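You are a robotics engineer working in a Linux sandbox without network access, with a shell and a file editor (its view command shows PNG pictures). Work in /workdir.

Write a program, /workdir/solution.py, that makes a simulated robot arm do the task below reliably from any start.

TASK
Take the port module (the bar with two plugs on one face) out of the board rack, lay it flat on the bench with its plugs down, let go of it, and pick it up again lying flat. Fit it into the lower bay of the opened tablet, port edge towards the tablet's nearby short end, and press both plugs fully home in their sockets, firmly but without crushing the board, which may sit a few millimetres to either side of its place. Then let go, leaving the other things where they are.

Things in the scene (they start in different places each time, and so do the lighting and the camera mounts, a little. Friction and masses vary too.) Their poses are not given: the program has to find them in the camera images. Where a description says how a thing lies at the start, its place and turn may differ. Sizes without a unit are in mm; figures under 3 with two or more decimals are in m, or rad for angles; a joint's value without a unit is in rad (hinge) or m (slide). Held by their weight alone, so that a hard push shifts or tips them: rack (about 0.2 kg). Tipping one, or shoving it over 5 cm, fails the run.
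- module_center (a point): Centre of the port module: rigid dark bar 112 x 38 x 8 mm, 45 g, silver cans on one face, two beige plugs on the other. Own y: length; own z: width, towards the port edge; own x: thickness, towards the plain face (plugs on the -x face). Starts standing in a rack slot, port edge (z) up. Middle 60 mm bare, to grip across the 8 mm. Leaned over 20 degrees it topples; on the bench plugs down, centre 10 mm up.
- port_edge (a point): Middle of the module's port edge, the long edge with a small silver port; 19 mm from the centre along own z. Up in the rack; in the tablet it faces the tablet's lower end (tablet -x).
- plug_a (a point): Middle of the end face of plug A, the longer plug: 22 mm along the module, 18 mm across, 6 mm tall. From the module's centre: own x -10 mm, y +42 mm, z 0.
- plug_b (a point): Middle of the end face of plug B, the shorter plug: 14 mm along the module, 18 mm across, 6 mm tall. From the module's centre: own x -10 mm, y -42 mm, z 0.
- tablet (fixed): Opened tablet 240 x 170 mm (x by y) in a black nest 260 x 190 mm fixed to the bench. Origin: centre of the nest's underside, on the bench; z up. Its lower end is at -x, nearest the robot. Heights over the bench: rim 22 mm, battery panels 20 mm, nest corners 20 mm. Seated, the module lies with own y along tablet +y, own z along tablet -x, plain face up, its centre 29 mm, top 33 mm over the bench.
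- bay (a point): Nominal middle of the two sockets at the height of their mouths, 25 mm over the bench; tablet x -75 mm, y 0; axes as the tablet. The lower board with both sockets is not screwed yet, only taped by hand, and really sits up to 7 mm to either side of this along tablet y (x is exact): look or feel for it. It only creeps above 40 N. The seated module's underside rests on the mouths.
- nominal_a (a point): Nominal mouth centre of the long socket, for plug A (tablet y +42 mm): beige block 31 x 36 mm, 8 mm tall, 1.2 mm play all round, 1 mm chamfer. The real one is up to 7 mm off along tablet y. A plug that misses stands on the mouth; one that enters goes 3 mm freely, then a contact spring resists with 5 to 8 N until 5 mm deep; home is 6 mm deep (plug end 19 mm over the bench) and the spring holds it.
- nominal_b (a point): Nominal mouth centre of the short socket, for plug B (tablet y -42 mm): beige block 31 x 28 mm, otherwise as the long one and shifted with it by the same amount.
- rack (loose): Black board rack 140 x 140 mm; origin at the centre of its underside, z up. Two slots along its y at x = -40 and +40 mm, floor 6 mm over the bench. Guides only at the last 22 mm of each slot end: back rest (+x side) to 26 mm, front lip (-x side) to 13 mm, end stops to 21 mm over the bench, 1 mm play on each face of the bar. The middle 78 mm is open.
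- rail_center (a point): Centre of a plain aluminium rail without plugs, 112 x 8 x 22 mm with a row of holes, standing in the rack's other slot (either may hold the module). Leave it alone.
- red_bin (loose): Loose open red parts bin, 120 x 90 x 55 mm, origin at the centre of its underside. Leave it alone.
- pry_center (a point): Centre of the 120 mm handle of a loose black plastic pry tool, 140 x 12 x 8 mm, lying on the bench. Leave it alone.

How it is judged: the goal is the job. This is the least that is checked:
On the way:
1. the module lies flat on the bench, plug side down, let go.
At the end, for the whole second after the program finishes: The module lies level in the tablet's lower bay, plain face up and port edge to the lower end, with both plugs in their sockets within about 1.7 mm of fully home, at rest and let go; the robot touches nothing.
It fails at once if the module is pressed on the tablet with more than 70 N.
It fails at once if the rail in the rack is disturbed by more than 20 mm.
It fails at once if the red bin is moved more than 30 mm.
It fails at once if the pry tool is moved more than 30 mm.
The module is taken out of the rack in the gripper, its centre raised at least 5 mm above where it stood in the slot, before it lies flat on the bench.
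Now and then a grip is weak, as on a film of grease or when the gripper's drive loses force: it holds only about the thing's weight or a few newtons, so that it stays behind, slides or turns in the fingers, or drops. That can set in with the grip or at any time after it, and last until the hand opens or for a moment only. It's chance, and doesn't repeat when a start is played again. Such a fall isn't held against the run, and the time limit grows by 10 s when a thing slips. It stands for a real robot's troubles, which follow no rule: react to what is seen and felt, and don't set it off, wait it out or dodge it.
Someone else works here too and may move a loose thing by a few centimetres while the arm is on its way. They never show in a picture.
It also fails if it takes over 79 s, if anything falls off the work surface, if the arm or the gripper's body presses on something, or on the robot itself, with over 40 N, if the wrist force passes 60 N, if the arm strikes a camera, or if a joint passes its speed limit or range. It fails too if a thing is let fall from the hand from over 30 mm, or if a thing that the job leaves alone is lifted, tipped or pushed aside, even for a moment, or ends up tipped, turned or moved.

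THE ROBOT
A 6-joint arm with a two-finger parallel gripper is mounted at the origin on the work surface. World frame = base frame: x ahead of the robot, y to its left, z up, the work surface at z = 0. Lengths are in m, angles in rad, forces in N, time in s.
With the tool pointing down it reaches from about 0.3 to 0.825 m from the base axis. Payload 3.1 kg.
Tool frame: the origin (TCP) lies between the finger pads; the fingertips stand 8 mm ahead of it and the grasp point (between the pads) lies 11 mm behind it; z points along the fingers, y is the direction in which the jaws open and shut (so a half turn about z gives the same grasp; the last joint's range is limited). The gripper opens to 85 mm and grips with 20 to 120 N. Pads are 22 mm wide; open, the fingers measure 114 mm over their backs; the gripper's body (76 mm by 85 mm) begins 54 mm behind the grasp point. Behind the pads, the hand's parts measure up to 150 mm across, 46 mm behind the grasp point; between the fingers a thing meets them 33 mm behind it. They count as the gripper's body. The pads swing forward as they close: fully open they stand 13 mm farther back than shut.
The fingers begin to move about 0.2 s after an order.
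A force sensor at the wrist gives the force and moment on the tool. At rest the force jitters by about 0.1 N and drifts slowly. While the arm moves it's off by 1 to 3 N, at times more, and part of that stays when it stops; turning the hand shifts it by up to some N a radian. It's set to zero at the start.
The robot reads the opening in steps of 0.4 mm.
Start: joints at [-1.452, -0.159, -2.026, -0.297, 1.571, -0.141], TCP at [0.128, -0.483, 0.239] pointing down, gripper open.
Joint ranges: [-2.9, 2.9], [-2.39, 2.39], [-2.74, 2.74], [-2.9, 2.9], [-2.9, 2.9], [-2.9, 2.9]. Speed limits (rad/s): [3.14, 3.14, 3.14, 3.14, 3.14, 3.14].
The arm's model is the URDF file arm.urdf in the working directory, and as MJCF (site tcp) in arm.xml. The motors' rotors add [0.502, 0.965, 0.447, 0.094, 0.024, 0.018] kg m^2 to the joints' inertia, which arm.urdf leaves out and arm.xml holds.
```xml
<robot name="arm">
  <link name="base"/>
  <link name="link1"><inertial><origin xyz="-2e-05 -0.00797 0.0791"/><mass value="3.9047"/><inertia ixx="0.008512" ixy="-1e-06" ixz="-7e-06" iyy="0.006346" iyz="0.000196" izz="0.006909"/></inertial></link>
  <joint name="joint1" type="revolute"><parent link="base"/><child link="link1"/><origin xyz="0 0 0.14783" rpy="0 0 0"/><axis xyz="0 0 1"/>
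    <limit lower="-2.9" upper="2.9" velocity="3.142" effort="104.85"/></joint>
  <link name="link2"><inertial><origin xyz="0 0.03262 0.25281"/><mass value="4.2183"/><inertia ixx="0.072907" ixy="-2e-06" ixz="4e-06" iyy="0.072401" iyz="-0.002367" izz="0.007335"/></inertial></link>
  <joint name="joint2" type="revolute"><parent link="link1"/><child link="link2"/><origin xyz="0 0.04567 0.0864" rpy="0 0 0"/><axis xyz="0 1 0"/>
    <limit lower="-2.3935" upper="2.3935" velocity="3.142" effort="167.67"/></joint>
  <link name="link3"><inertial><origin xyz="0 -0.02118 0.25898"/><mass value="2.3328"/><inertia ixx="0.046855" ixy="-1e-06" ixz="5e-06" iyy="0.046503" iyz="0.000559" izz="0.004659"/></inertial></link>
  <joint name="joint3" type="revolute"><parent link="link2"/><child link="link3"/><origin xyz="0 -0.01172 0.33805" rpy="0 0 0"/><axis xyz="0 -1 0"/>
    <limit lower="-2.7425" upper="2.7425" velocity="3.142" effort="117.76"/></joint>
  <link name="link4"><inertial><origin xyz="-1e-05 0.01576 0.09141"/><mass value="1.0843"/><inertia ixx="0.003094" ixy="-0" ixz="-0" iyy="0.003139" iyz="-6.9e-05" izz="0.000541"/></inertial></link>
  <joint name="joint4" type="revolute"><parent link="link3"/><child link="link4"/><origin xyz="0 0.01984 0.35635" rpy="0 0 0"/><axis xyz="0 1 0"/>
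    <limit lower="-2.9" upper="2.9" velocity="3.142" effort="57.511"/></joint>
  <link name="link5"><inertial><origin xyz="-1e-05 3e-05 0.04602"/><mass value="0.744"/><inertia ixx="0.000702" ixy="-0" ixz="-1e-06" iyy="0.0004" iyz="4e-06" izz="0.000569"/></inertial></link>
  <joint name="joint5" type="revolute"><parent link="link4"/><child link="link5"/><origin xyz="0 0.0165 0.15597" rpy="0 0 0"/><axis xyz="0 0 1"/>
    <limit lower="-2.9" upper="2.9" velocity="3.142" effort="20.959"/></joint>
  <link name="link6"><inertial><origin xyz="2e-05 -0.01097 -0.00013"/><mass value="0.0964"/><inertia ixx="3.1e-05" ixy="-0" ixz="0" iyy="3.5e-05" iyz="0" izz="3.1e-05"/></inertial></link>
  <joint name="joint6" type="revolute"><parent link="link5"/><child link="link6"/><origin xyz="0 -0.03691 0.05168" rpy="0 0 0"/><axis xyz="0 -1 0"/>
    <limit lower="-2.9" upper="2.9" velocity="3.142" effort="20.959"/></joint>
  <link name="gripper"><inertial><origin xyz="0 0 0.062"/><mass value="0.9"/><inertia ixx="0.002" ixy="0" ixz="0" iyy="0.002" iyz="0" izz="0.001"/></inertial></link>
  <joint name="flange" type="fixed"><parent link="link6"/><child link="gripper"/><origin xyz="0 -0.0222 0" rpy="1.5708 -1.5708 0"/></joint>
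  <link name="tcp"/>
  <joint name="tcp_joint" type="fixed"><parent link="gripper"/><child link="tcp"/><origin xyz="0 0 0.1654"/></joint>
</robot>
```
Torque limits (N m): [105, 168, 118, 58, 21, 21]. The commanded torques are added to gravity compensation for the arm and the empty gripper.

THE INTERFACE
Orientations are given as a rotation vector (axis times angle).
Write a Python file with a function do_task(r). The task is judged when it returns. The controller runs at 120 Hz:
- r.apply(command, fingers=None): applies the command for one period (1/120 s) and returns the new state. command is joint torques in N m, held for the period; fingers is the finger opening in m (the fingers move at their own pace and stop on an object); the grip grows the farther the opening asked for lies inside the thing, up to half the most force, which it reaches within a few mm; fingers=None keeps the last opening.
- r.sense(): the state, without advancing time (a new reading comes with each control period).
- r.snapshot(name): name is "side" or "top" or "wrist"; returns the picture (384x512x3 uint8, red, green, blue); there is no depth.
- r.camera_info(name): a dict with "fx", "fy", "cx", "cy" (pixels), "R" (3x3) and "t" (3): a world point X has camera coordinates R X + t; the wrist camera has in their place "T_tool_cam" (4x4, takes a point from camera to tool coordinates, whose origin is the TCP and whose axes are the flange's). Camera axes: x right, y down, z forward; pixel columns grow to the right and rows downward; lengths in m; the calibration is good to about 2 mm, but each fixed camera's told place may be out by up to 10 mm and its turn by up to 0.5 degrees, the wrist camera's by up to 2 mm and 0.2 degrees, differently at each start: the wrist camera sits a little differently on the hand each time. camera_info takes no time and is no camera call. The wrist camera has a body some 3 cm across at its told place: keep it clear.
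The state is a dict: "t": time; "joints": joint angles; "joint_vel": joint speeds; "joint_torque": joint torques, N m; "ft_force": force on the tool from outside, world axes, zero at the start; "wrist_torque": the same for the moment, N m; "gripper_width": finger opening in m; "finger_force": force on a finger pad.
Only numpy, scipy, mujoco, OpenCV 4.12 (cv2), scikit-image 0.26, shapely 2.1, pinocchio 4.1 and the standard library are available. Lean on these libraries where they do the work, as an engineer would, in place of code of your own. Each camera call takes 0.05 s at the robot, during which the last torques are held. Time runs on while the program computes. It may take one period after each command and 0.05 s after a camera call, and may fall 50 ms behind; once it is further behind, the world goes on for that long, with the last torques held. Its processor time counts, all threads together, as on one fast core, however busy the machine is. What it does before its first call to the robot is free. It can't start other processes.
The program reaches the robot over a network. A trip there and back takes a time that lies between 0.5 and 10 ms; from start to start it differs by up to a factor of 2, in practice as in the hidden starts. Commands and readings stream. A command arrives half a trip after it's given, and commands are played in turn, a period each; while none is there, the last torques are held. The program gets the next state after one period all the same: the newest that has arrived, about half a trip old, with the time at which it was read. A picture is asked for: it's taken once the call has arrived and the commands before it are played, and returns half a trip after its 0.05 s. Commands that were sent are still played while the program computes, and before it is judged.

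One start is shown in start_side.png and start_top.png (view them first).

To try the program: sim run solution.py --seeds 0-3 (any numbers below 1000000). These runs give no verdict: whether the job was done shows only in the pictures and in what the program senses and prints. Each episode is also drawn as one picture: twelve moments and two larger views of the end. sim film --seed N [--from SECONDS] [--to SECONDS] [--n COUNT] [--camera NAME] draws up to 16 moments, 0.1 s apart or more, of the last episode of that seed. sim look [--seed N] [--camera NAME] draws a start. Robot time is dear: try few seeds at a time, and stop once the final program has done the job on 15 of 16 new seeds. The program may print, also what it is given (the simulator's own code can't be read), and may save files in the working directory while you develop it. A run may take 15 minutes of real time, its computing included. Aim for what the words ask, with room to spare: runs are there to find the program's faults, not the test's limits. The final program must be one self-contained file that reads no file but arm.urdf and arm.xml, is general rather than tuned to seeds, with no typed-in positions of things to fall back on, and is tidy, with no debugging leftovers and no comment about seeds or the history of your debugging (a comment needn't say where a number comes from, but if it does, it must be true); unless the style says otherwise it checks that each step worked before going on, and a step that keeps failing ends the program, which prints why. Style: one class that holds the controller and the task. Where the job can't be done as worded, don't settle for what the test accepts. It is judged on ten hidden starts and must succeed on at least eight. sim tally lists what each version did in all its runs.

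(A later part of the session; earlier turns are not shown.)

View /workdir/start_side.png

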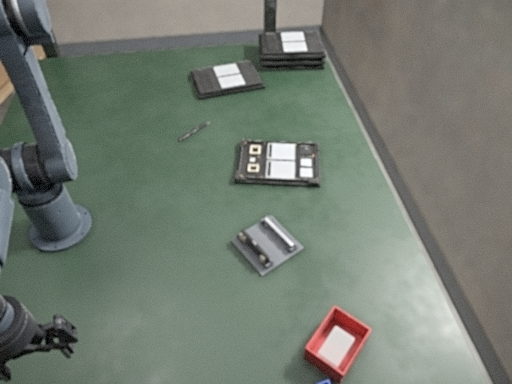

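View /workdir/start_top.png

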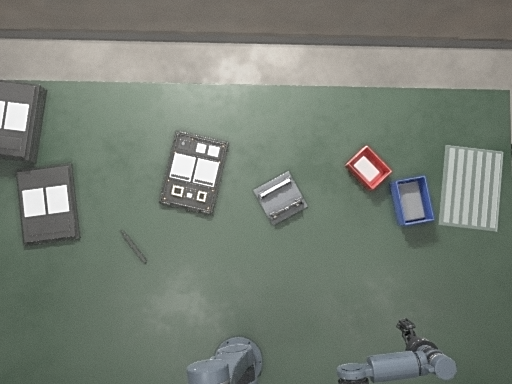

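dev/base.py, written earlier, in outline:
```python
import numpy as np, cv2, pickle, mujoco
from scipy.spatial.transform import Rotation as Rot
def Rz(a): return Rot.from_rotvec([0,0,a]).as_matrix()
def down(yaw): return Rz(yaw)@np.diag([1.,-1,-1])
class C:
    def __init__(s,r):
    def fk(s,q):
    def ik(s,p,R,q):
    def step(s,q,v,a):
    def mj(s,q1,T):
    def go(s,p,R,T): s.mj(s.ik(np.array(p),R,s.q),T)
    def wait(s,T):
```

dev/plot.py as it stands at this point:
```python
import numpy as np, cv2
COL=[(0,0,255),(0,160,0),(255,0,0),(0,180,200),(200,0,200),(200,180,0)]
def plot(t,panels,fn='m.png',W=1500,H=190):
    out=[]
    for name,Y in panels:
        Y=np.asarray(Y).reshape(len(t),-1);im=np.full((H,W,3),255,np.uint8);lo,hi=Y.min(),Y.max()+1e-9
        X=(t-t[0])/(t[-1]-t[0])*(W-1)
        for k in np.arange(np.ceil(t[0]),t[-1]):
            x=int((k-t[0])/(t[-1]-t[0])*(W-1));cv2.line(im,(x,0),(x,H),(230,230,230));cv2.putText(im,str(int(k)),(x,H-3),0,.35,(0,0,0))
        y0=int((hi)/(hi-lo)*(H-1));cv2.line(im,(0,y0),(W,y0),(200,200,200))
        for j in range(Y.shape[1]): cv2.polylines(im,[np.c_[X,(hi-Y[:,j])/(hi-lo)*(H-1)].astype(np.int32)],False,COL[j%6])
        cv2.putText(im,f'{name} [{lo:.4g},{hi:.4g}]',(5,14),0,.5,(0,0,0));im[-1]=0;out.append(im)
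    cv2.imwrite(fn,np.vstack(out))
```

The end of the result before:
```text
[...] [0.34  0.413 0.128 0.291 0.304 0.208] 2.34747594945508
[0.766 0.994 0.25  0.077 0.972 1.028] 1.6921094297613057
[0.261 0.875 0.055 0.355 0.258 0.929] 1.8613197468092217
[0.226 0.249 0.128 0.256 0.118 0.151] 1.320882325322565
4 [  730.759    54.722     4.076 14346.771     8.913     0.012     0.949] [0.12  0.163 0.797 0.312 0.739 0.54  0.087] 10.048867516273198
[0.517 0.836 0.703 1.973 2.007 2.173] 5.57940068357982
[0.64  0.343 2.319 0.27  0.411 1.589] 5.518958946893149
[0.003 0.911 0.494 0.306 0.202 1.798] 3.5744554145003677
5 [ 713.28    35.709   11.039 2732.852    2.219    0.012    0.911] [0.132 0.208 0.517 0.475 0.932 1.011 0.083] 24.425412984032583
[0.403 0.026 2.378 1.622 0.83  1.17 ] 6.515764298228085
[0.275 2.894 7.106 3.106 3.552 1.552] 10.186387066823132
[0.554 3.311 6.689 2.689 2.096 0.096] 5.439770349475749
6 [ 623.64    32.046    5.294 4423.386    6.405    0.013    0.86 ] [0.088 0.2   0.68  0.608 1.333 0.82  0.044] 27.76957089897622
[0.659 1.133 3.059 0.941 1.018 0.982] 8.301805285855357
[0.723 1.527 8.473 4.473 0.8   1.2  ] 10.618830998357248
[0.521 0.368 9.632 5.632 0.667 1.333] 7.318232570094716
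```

```bash
cd /workdir; python -c "
import cv2,numpy as np
a=cv2.imread('dev/s_r0.png')[60:160,110:330];b=cv2.imread('dev/s_r3.png')[30:200,290:390];c=cv2.imread('dev/s_t1.png')[0:270,170:340]
a=cv2.resize(a,None,fx=6,fy=6,interpolation=cv2.INTER_CUBIC);b=cv2.resize(b,None,fx=4,fy=4,interpolation=cv2.INTER_CUBIC);c=cv2.resize(c,None,fx=2.6,fy=2.6,interpolation=cv2.INTER_CUBIC)
o=np.zeros((1310,1320,3),np.uint8);o[:600]=a;o[600:1280,:400]=b;o[600:600+c.shape[0],420:420+c.shape[1]]=c;cv2.imwrite('m.png',o)"; for s in $(seq 7 40); do sim look --seed $s --camera top >/dev/null; done; python -c "
import cv2,numpy as np
ims=[cv2.imread(f'pics/look_{i}.png')[90:300,100:420] for i in range(7,37)]
cv2.imwrite('m2.png',np.vstack([np.hstack(ims[i:i+5]) for i in range(0,30,5)]))"
```

View /workdir/m.png

View /workdir/m2.png

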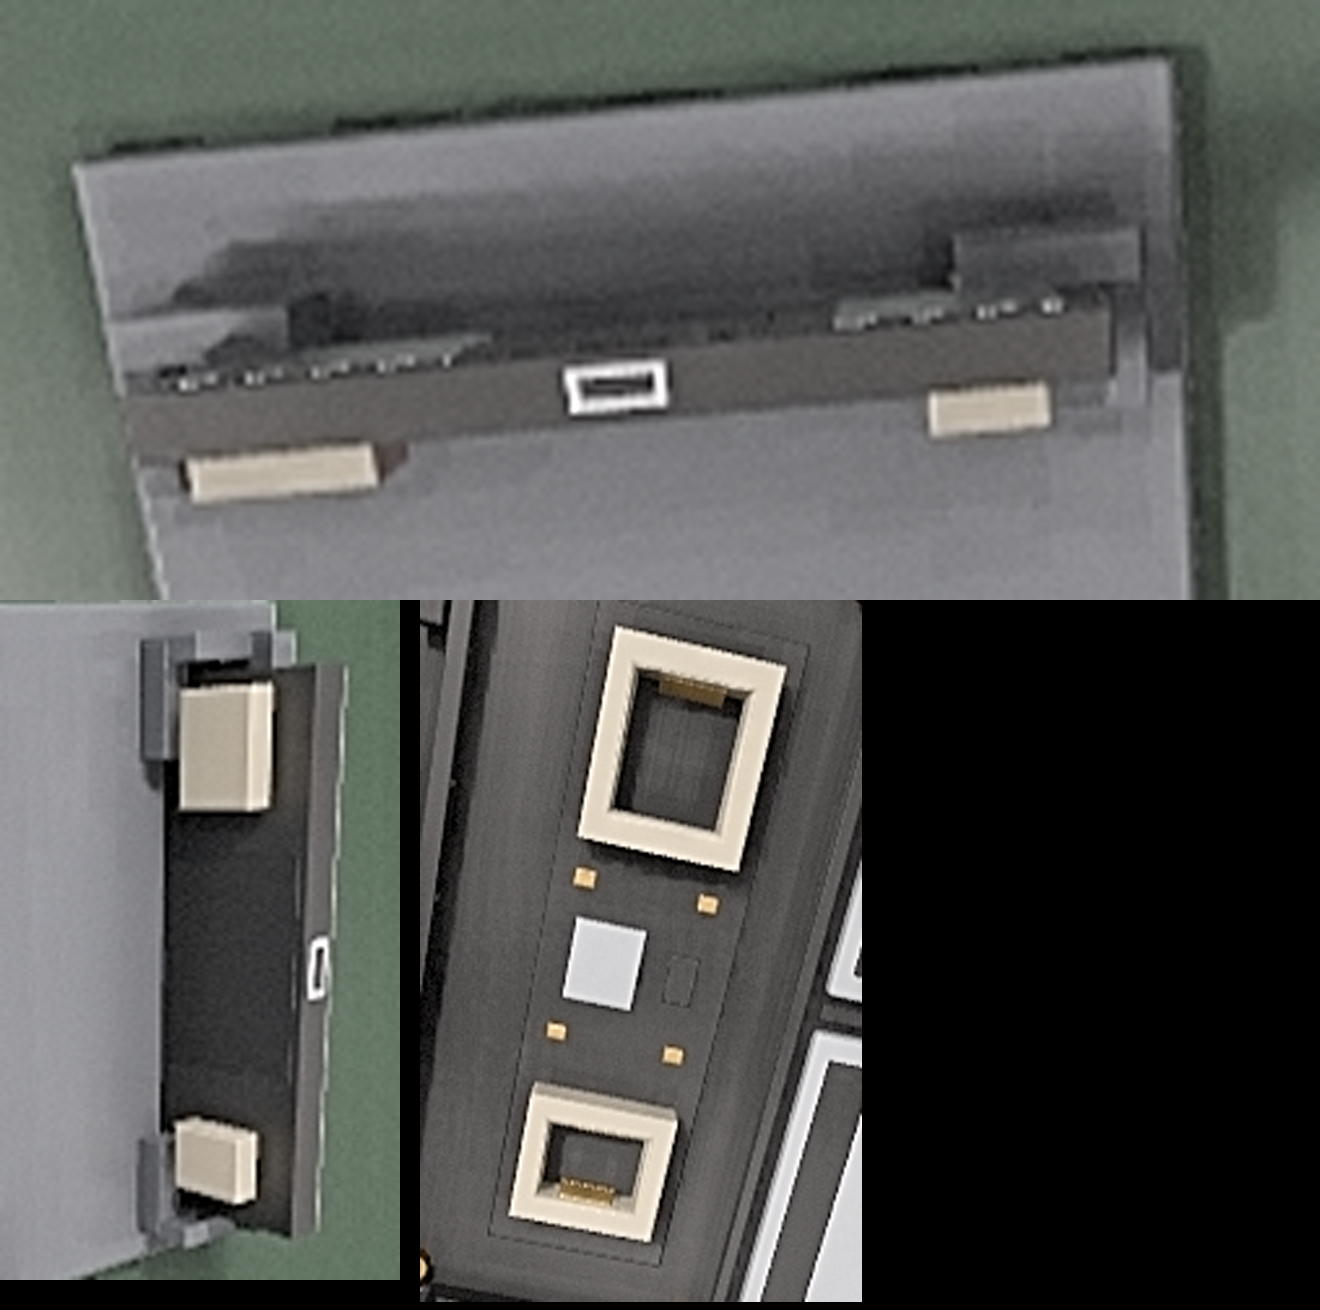

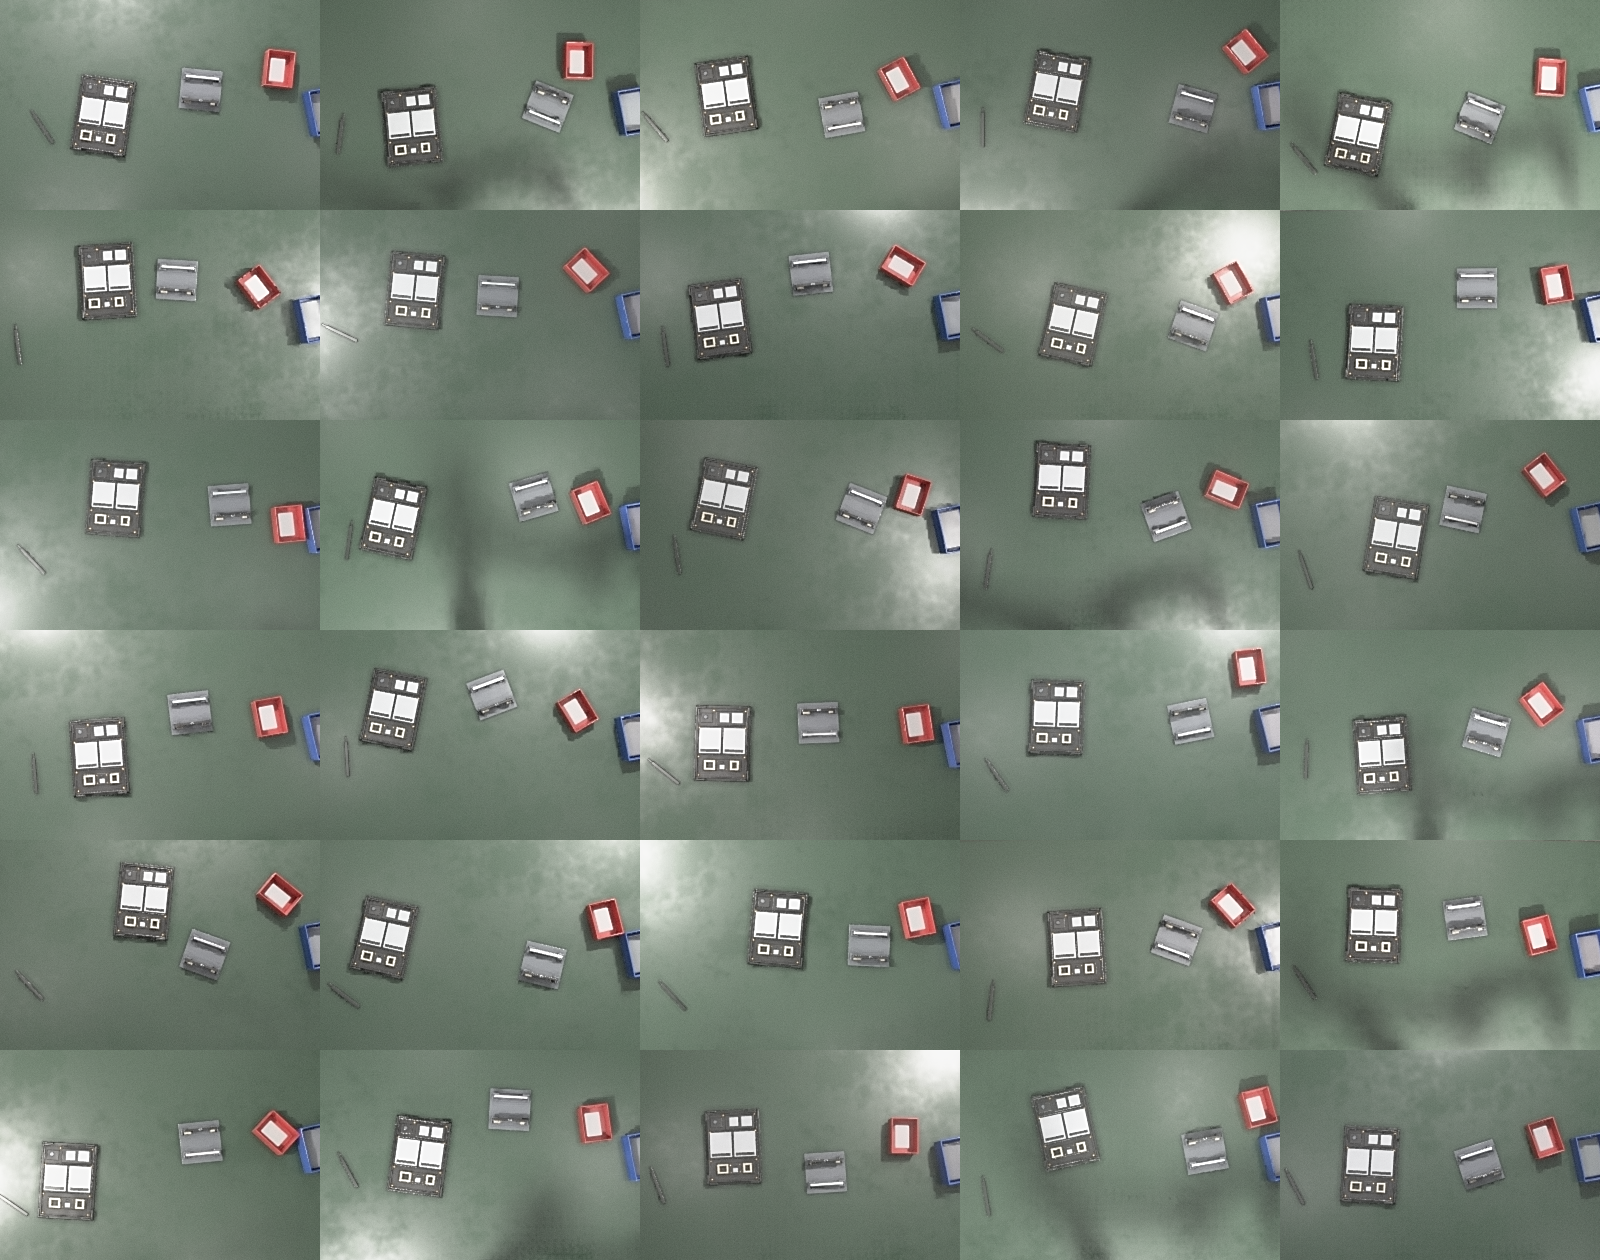

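```bash
cd /workdir; cat > dev/base.py <<'E'
import numpy as np, cv2, pickle, mujoco
from scipy.spatial.transform import Rotation as Rot
from scipy.interpolate import CubicSpline
DT=1/120
def Rz(a): return Rot.from_rotvec([0,0,a]).as_matrix()
def down(yaw): return Rz(yaw)@np.diag([1.,-1,-1])
KP=np.array([280,440,440,700,700,620.]);KM=np.array([12,18,18,40,36,20.]);KL=np.array([22,22,22,12,10,18.])
KI=np.array([1500,5000,5000,10000,2700,4400.]);FR=np.array([3.2,5.,5.5,2.6,.75,.8]);LOAD=np.array([0,.15,.08,0,0,0])
class C:
    def __init__(s,r):
        s.m=mujoco.MjModel.from_xml_path('arm.xml');s.d=mujoco.MjData(s.m)
        s.r=r;s.s=r.sense();s.q=s.s['joints'].copy();s.I=np.zeros(6);s.log=[];s.shots=[];s.f=.085;s.vl=np.zeros(6);s.F=np.zeros(3);s.F0=np.zeros(3)
    def fk(s,q):
        s.d.qpos[:]=q;mujoco.mj_kinematics(s.m,s.d);return s.d.site_xpos[0].copy(),s.d.site_xmat[0].reshape(3,3).copy()
    def ik(s,p,R,q):
        q=q.copy();J=np.zeros((6,6))
        for i in range(60):
            pp,RR=s.fk(q);e=np.r_[p-pp,Rot.from_matrix(R@RR.T).as_rotvec()]
            if np.abs(e).max()<1e-6:break
            mujoco.mj_comPos(s.m,s.d);mujoco.mj_jacSite(s.m,s.d,J[:3],J[3:],0)
            dq=np.linalg.solve(J.T@J+1e-6*np.eye(6),J.T@e);q+=dq*min(1,.3/np.abs(dq).max())
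        return q
    def step(s,q,v,a):
        st=s.s;d=s.d;d.qpos[:]=st['joints'];d.qvel[:]=0;mujoco.mj_forward(s.m,d);g=d.qfrc_bias.copy();d.qvel[:]=v;mujoco.mj_forward(s.m,d)
        M=np.zeros((6,6));mujoco.mj_fullM(s.m,d,M);J=1/np.diag(np.linalg.inv(M))
        e=q-st['joints'];fr=FR+LOAD*np.abs(g)
        s.I=np.clip(s.I+J*KI*(e-np.clip(e,-2e-4,2e-4))*DT,-.7*fr,.7*fr)
        u=M@a+J*(KP*e+KM*(v-st['joint_vel'])+KL*(v-s.vl))+d.qfrc_bias-g+s.I+fr*np.tanh((v+7*e)/.008)
        s.q=q;s.s=s.r.apply(u,s.f)
        if s.s['t']>st['t']+1e-4: s.vl=(s.s['joints']-st['joints'])/(s.s['t']-st['t'])
        s.F+=.4*(s.s['ft_force']-s.F)
        s.log.append(np.r_[st['t'],q,v,st['joints'],st['joint_vel'],u,s.I,st['ft_force'],st['wrist_torque'],st['gripper_width'],st['finger_force'],st['joint_torque'],a,s.fk(q)[0],s.fk(st['joints'])[0]])
    def go(s,p,R,T,stop=None):
        p=np.array(p);q0=s.q;q1=s.ik(p,R,q0);p0=s.fk(q0)[0];S=np.linspace(0,1,7)
        sp=CubicSpline(S,[s.ik(p0+(p-p0)*x,s.fk(q0+(q1-q0)*x)[1],q0+(q1-q0)*x) for x in S]);n=int(T/DT);s.I[:]=0;s.F0=s.F.copy()
        for i in range(1,n+1):
            x=i/n;y=10*x**3-15*x**4+6*x**5;yd=30*x*x*(1-x)**2/T;ydd=60*x*(1-x)*(1-2*x)/T/T
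            s.step(sp(y),sp(y,1)*yd,sp(y,1)*ydd+sp(y,2)*yd*yd)
            if stop and s.F[2]-s.F0[2]>stop: print('stop',s.s['t'],s.fk(s.s['joints'])[0]);return
    def wait(s,T):
        for i in range(int(T/DT)): s.step(s.q,np.zeros(6),np.zeros(6))
    def shot(s,n,tag):
        s.r.apply(np.zeros(6));im=s.r.snapshot(n);s.s=s.r.sense();p,R=s.fk(s.s['joints'])
        s.shots.append(dict(im=im,info=s.r.camera_info(n),p=p,R=R,tag=tag));cv2.imwrite(f'dev/s_{tag}.png',im[:,:,::-1]);return s.shots[-1]
def px(sh,u,v,z):
    i=sh['info'];T=i['T_tool_cam'];o=sh['p']+sh['R']@T[:3,3];d=sh['R']@T[:3,:3]@[(u-i['cx'])/i['fx'],(v-i['cy'])/i['fy'],1];return o+d*(z-o[2])/d[2]
E
python -c "
import sys;sys.path.insert(0,'dev')
from base import *
L,S=pickle.load(open('dev/p1.pkl','rb'));S={s['tag']:s for s in S}
print(px(S['r0'],212.3,124.2,.044),px(S['r1'],328.5,124,.044),px(S['r2'],260.5,128,.044))
a,b=px(S['r0'],131,130,.044),px(S['r0'],294,117,.044);print(a,b,np.arctan2(*(a-b)[1::-1]))
a,b=px(S['t1'],270.5,57.5,.025),px(S['t1'],236.5,218,.025);print(a,b,(a+b)/2,np.linalg.norm(a-b),np.arctan2(*(a-b)[1::-1]))
"
```

```text
[ 0.69833505 -0.12406183  0.044     ] [ 0.70553226 -0.10780329  0.044     ] [ 0.70668345 -0.09546495  0.044     ]
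[ 0.69484206 -0.06872129  0.044     ] [ 0.70273553 -0.17932808  0.044     ] 1.642040697159974
[0.44199645 0.23676416 0.025     ] [0.42411299 0.1537824  0.025     ] [0.43305472 0.19527328 0.025     ] 0.08488693801825838 1.3585319651893322
```

```bash
cd /workdir; cat dev/base.py > dev/p2.py; cat >> dev/p2.py <<'E'
def do_task(r):
    c=C(r);c.shot('top','top');H=np.pi/2
    def look(p,yaw,tag,dist=.2,T=1.2):
        R=down(yaw);c.go(np.r_[p[:2],p[2]+dist-.135]-R@[.081,-.007,0],R,T);c.wait(.5);return c.shot('wrist',tag)
    bay=np.array([.433,.195,.025]);ty=1.3585-H
    c.go([.45,-.1,.2],down(-H),1.6)
    look(bay,ty-H,'t0');
    m=np.array([.703,-.115,.044]);my=.07
    sh=look(m,my-H,'r0',T=1.6);g=sh['im'].min(2);v,u=np.nonzero(g>200);P=np.array([px(sh,a,b,.044) for a,b in zip(u,v)]);m=P[np.linalg.norm(P-m,axis=1)<.025].mean(0);print(m)
    R=down(my-H);c.f=.04;c.go(m+[0,0,.03],R,.8);c.wait(.3);c.shot('wrist','r1');c.go(m-[0,0,.007],R,.7);c.wait(.3);c.f=0;c.wait(.7);c.shot('wrist','r2')
    c.go(m+[0,0,.03],R,.7);c.wait(.3);c.shot('wrist','r3')
    a=np.radians(36);R2=Rot.from_rotvec([0,-a,0]).as_matrix()@down(-H);foot=np.array([.50,-.1,0]);tcp=foot-R2[:,2]*.031+[0,0,.004*np.sin(a)]
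    c.go(tcp+[0,0,.04],R2,1.4);c.go(tcp+[0,0,.006],R2,.6);c.wait(.2);c.go(tcp-[0,0,.004],R2,1.2,stop=4);c.wait(.2);c.shot('wrist','l0')
    c.f=.02;c.wait(.6);c.shot('wrist','l1');c.go(tcp+[-.03,0,.008],R2,.9);c.wait(.3);c.shot('wrist','l2')
    c.f=.07;m=foot+[-.022,0,.014];look(m,-H,'f0');look(m,-H,'f1',dist=.17,T=.6)
    c.go(m+[0,0,.03],down(-H),.8);c.go(m+[0,0,-.004],down(-H),.8);c.wait(.3);c.shot('wrist','f2');c.f=.025;c.wait(.7);c.shot('wrist','f3')
    c.go(m+[0,0,.035],down(-H),.7);c.wait(.3);c.shot('wrist','f4');c.go(bay+[0,0,.025],down(ty-H),1.5);c.wait(1);c.shot('wrist','f5')
    pickle.dump((np.array(c.log),c.shots),open('dev/p2.pkl','wb'))
E
sim run dev/p2.py --seeds 0; python -c "
import cv2,numpy as np
ims=[cv2.imread(f'dev/s_{i}.png') for i in 't0 r0 r2 r3 l0 l1 l2 f0 f2 f3 f4 f5'.split()]
cv2.imwrite('m2.png',np.vstack([np.hstack(ims[i:i+3]) for i in (0,3,6,9)]))
import sys;sys.path.insert(0,'dev')
from plot import *;import pickle
L,_=pickle.load(open('dev/p2.pkl','rb'))
t=L[:,0];q=L[:,1:7];v=L[:,7:13];qm=L[:,13:19];vm=L[:,19:25];u=L[:,25:31];I=L[:,31:37];F=L[:,37:40]
plot(t,[('e',q-qm),('ep',L[:,57:60]-L[:,60:63]),('vm',vm),('u',u),('I',I),('F',F),('w',np.c_[L[:,43]*1000,L[:,44]])])"
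```

View /workdir/m.png

View /workdir/m2.png

```text
seed 0: ran (25.31 s, 0.05 s of it while the program computed)
  peaks (forces smoothed over 0.04 s; joint_speed as a share of its limit): {'wrist_N': 5.89, 'joint_speed': 0.88}
  printed:
    [ 0.70034645 -0.1169017   0.044     ]
    stop 12.575 [ 0.48271436 -0.09930534  0.02772234]
seed 0 drawn, picture: /workdir/pics/film_3_0.png
1 run
```

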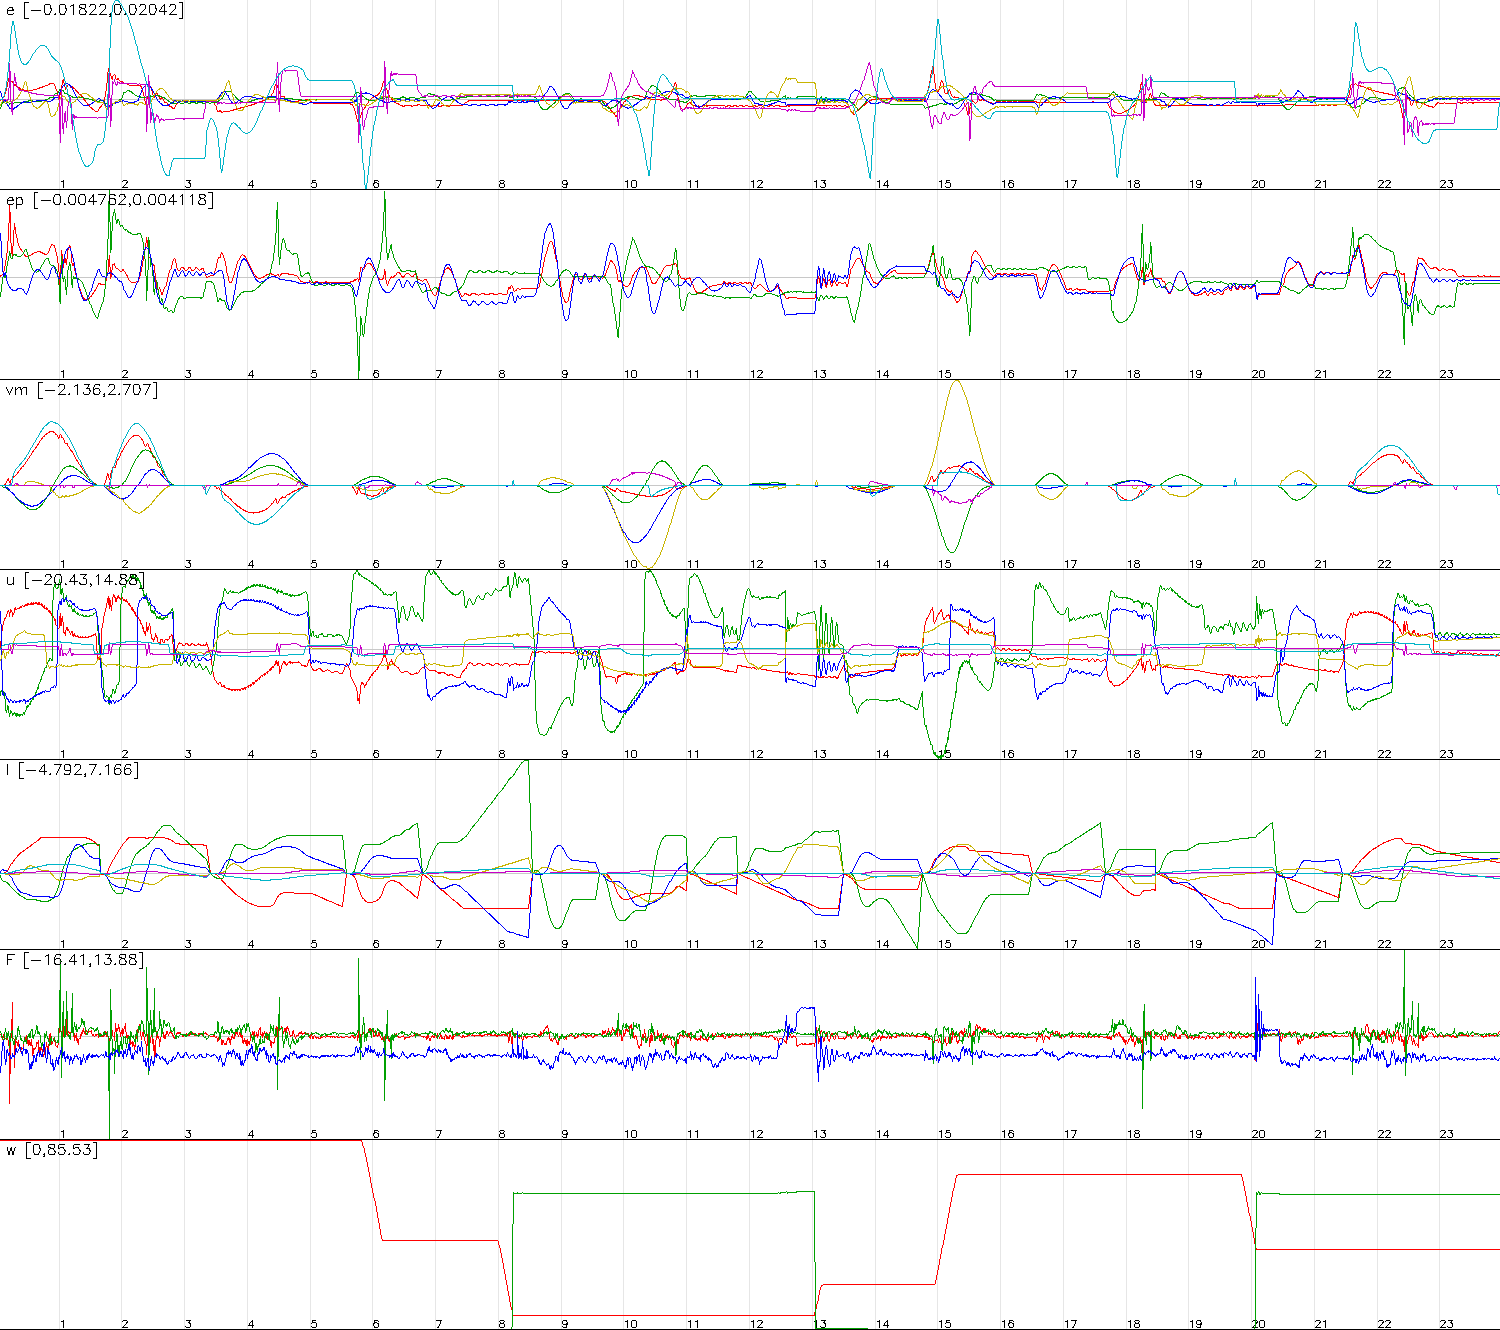

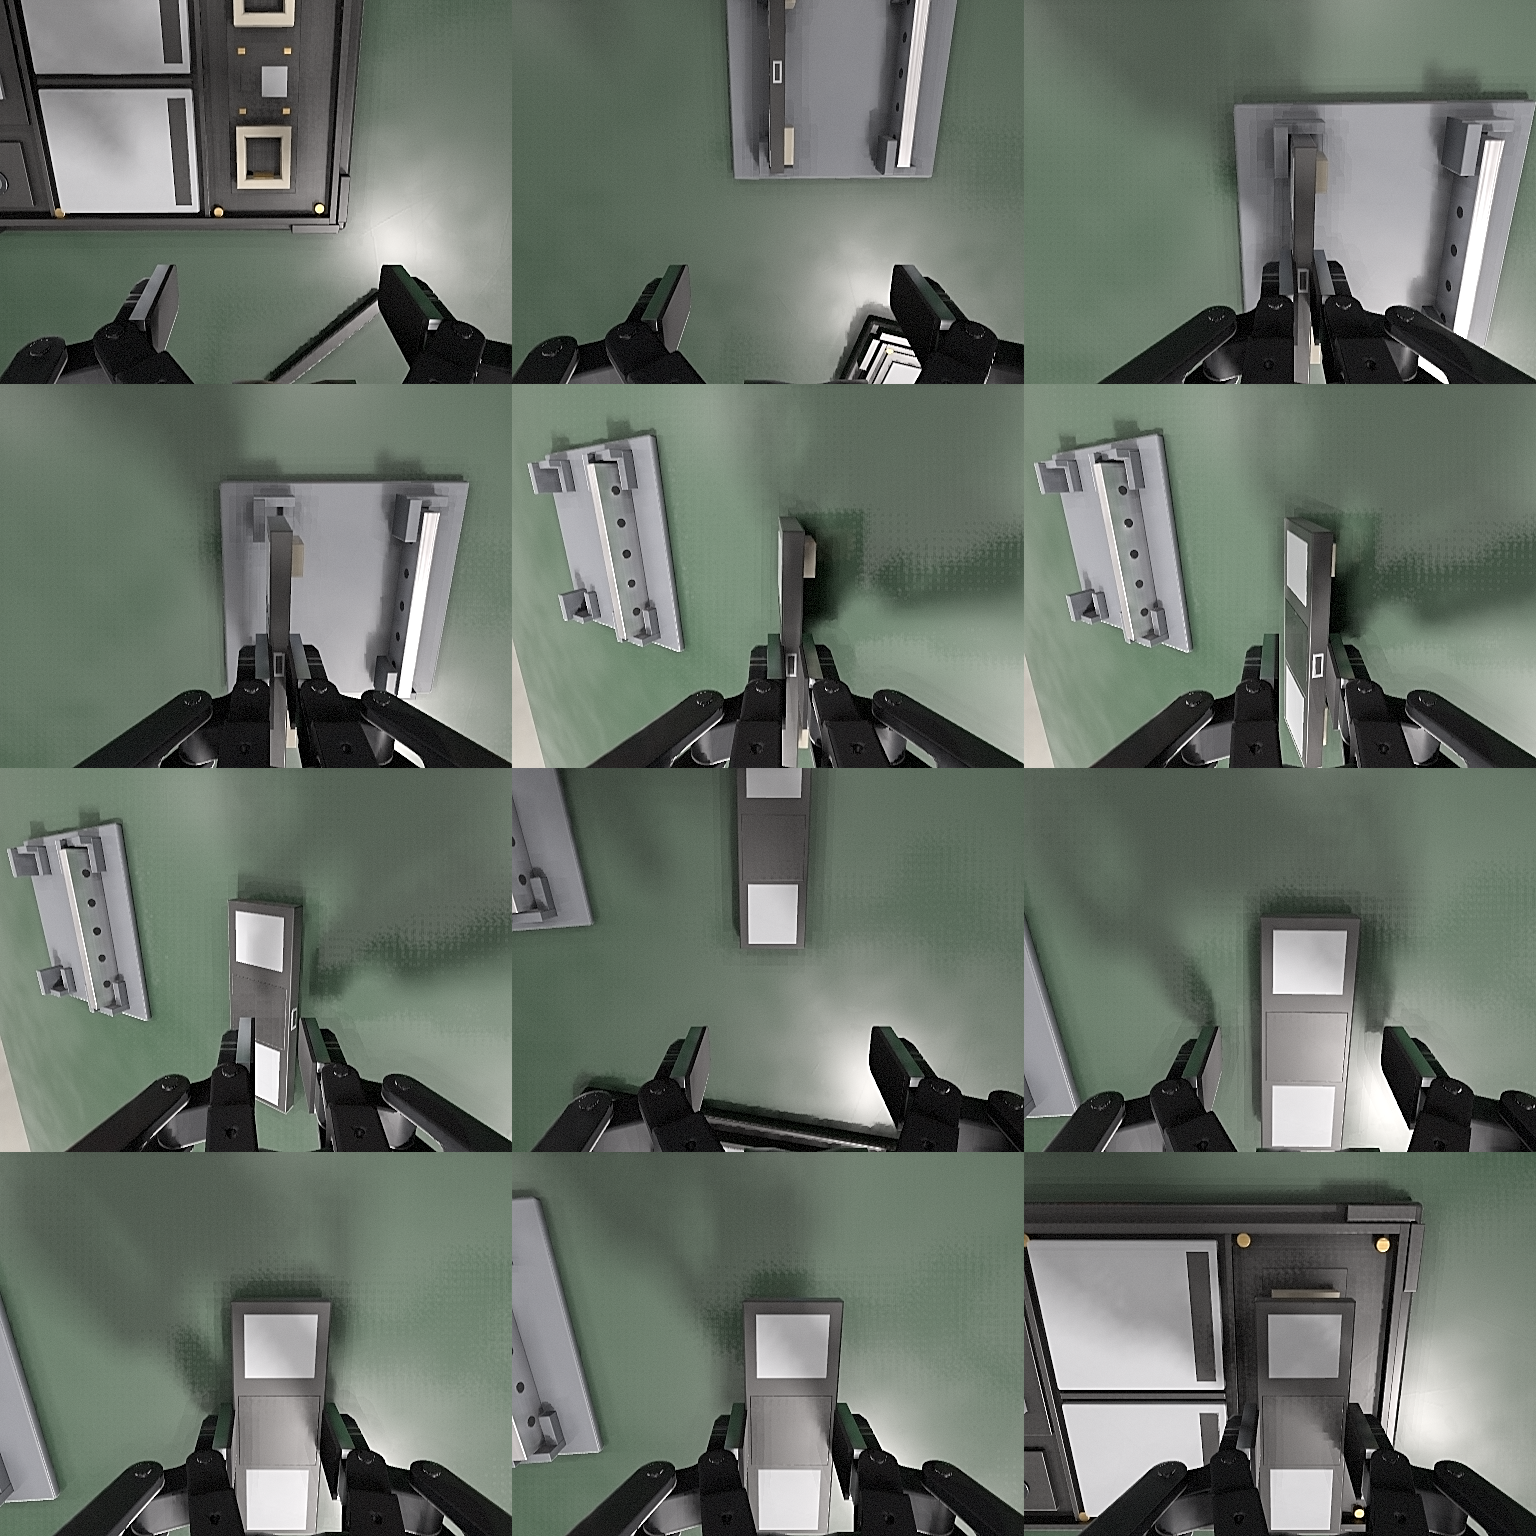

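```bash
cd /workdir; cat > dev/meas.py <<'E'
import sys;sys.path.insert(0,'dev')
from base import *
L,S=pickle.load(open('dev/p2.pkl','rb'));S={s['tag']:s for s in S}
L1,S1=pickle.load(open('dev/p1.pkl','rb'));S1={s['tag']:s for s in S1}
def ortho(sh,c,yaw,w,h,res):
    i=sh['info'];K=np.array([[i['fx'],0,i['cx']],[0,i['fy'],i['cy']],[0,0,1]])
    if 'R' in i: R,t=i['R'],i['t']
    else: T=i['T_tool_cam'];R=(sh['R']@T[:3,:3]).T;t=-R@(sh['p']+sh['R']@T[:3,3])
    A=Rz(yaw);ex,ey=A[:,0]*res,-A[:,1]*res;o=np.array(c)-ex*w/2-ey*h/2
    im=cv2.warpPerspective(sh['im'][:,:,::-1].copy(),K@np.c_[R@ex,R@ey,R@o+t],(w,h),flags=cv2.WARP_INVERSE_MAP|cv2.INTER_CUBIC)
    return im
a=ortho(S['f2'],[.478,-.1,.014],0,400,800,.0002);b=ortho(S['f4'],S['f4']['p']+[0,0,.004],0,400,800,.0002);c=ortho(S1['t0'],[.433,.195,.02]+Rz(-.212)@[.075,0,0],-.212,700,800,.0004)
cv2.imwrite('m.png',np.hstack([a,b,c]))
from skimage.measure import find_contours
for im in a,b:
    g=im.mean(2)
    gy=np.gradient(g[:,170:230].mean(1));print('y',[(round((400-i)*.2,1),round(gy[i])) for i in range(1,799) if abs(gy[i])>2.5 and abs(gy[i])>=abs(gy[i-1:i+2]).max()])
    for r in 220,400,600:
        gx=np.gradient(g[r-20:r+20].mean(0));print('x',[(round((i-200)*.2,1),round(gx[i])) for i in range(1,399) if abs(gx[i])>2.5 and abs(gx[i])>=abs(gx[i-1:i+2]).max()])
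print(S['top']['info']);print([ (s['tag'],s['p'].round(4)) for s in S.values()])
cv2.imwrite('m2.png',ortho(S['top'],[.55,0,.02],0,500,800,.0016))
E
python dev/meas.py
```

View /workdir/m.png

View /workdir/m2.png

```text
y [(59.2, 38), (57.4, 3), (56.8, -9), (56.0, 31), (54.8, -3), (22.4, 5), (21.4, -21), (20.0, 5), (19.2, -7), (18.2, 3), (-14.8, -23), (-15.4, 14), (-16.4, -3), (-22.4, -6), (-23.4, 47), (-24.4, -6), (-48.8, 3), (-49.8, -36), (-50.6, 5), (-54.6, -11), (-55.2, 4), (-56.4, -4), (-62.6, 6), (-65.4, 4)]
x [(-32.8, -3), (-29.0, -5), (-21.8, -44), (-21.2, 53), (-20.6, -11), (-17.2, -6), (-16.4, 28), (-15.6, -4), (10.8, 7), (11.6, -41), (12.4, 10), (15.2, 3), (16.4, -19), (17.4, 4), (18.6, 4), (20.2, 5), (20.8, 5), (24.6, 7), (27.8, 3), (36.8, -8), (37.6, -10), (38.2, -4)]
x [(-37.0, -3), (-36.4, -6), (-35.4, 75), (-34.8, -13), (-32.4, -3), (-31.8, 3), (-29.8, -3), (-28.6, -4), (-27.6, 5), (-25.2, 4), (-22.0, -58), (-21.4, 74), (-20.8, -10), (-20.0, -45), (-19.4, 48), (-18.8, -8), (13.2, 4), (13.8, -22), (14.4, 17), (15.4, 8), (16.0, -37), (16.8, -3), (17.4, 3), (20.6, 8), (21.4, 3), (23.0, -5), (23.6, 6), (25.8, -5), (27.0, 4), (29.4, -3), (33.0, -8), (33.4, 8), (36.0, -10), (37.2, -6), (37.8, -7), (39.0, 4)]
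x [(-35.6, -3), (-31.8, -3), (-29.6, -4), (-28.4, -3), (-23.0, -4), (-21.6, 18), (-21.0, -4), (-17.8, -12), (-17.2, 59), (-16.6, -9), (10.4, 7), (11.2, -73), (15.0, 5), (15.6, -18), (16.8, 3), (21.0, 6), (23.0, 8), (25.8, 5)]
y [(58.2, 28), (56.6, -5), (55.6, -12), (54.8, 42), (53.6, -6), (21.8, 3), (20.6, -20), (19.6, 5), (-15.4, -20), (-16.2, 12), (-16.8, -3), (-22.8, -7), (-23.8, 43), (-24.8, -7), (-49.2, 4), (-50.2, -36), (-50.8, 9), (-55.0, -11), (-55.6, 7), (-65.6, 4)]
x [(-35.4, 4), (-34.4, -4), (-33.4, 6), (-32.2, 12), (-31.6, 12), (-31.0, 19), (-30.2, 15), (-29.4, -37), (-28.8, 8), (-27.6, -8), (-26.6, 22), (-26.0, 16), (-25.4, -5), (-21.8, 7), (-21.2, -51), (-20.6, 46), (-16.6, -6), (-15.8, 31), (-15.0, -6), (12.0, -37), (13.0, 8), (15.6, 4), (16.6, -30), (18.0, 3), (24.8, -3), (29.2, -3), (39.0, 10)]
x [(-38.2, -12), (-37.2, -14), (-35.6, -12), (-34.8, -10), (-32.6, 3), (-29.6, 3), (-25.2, -3), (-21.2, -3), (-20.0, 32), (-19.0, -25), (-18.4, 23), (-17.4, 4), (-16.6, 5), (-15.6, 3), (-14.6, 8), (-12.8, 3), (6.4, -3), (9.4, -5), (12.4, -4), (14.0, 4), (14.6, -23), (15.2, 16), (16.4, 18), (17.6, -38), (18.6, 7), (24.4, -3), (25.4, -6), (30.8, 10), (31.8, 9)]
x [(-20.8, -49), (-20.2, 29), (-19.6, -3), (-16.4, -11), (-15.8, 56), (-15.2, -9), (11.6, 9), (12.4, -54), (13.0, 15), (16.8, -22), (17.6, 3), (18.8, 3), (20.4, 3), (23.0, -3), (23.6, 4), (24.2, 4), (25.0, 3), (26.6, 3), (27.2, 4), (29.4, 3), (33.4, 3)]
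{'fx': 478.54769242097996, 'fy': 478.54769242097996, 'cx': 246.48490794915693, 'cy': 193.4691523996296, 'R': array([[-1.01989512e-02, -9.99947698e-01,  7.63813213e-04],
       [-9.97606370e-01,  1.01228205e-02, -6.84036451e-02],
       [ 6.83923355e-02, -1.45963036e-03, -9.97657435e-01]]), 't': array([-0.00786439,  0.56734701,  1.59266865])}
[('top', array([ 0.1285, -0.4788,  0.2304])), ('t0', array([0.4431, 0.2759, 0.0898])), ('r0', array([ 0.6906, -0.0344,  0.1093])), ('r1', array([ 0.7005, -0.1162,  0.0743])), ('r2', array([ 0.7008, -0.1171,  0.0379])), ('r3', array([ 0.7004, -0.1169,  0.0742])), ('l0', array([ 0.4828, -0.0993,  0.0276])), ('l1', array([ 0.4821, -0.0991,  0.026 ])), ('l2', array([ 0.4516, -0.1   ,  0.0349])), ('f0', array([ 0.4708, -0.0194,  0.0789])), ('f1', array([ 0.4717, -0.019 ,  0.0497])), ('f2', array([ 0.4784, -0.0997,  0.0104])), ('f3', array([ 0.4788, -0.0998,  0.0108])), ('f4', array([ 0.4778, -0.0995,  0.0488])), ('f5', array([0.4329, 0.1953, 0.0501]))]
```

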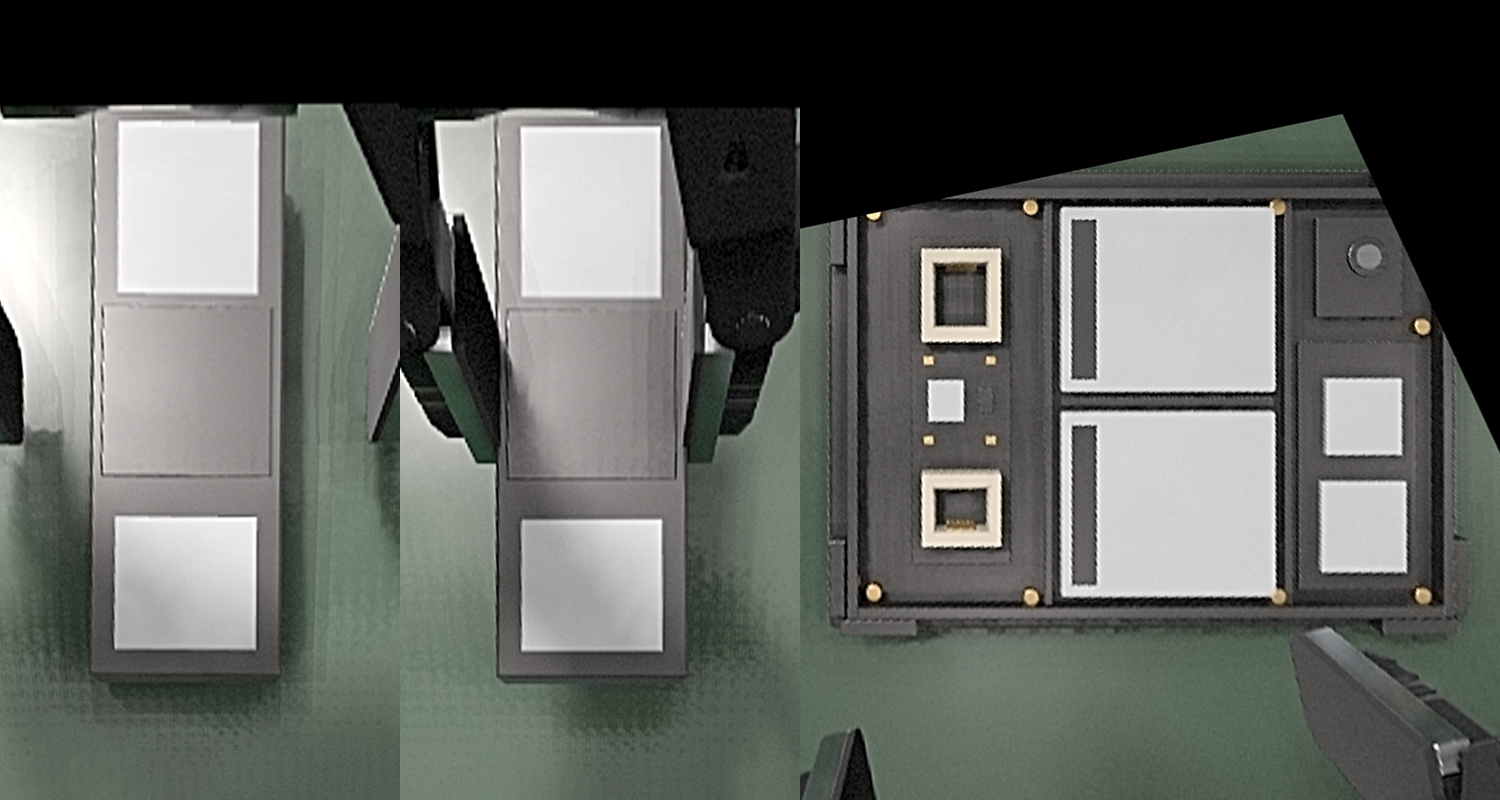

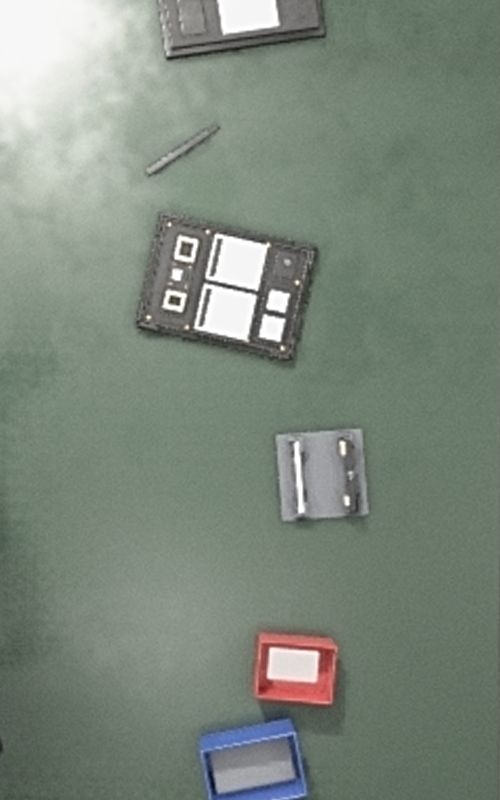

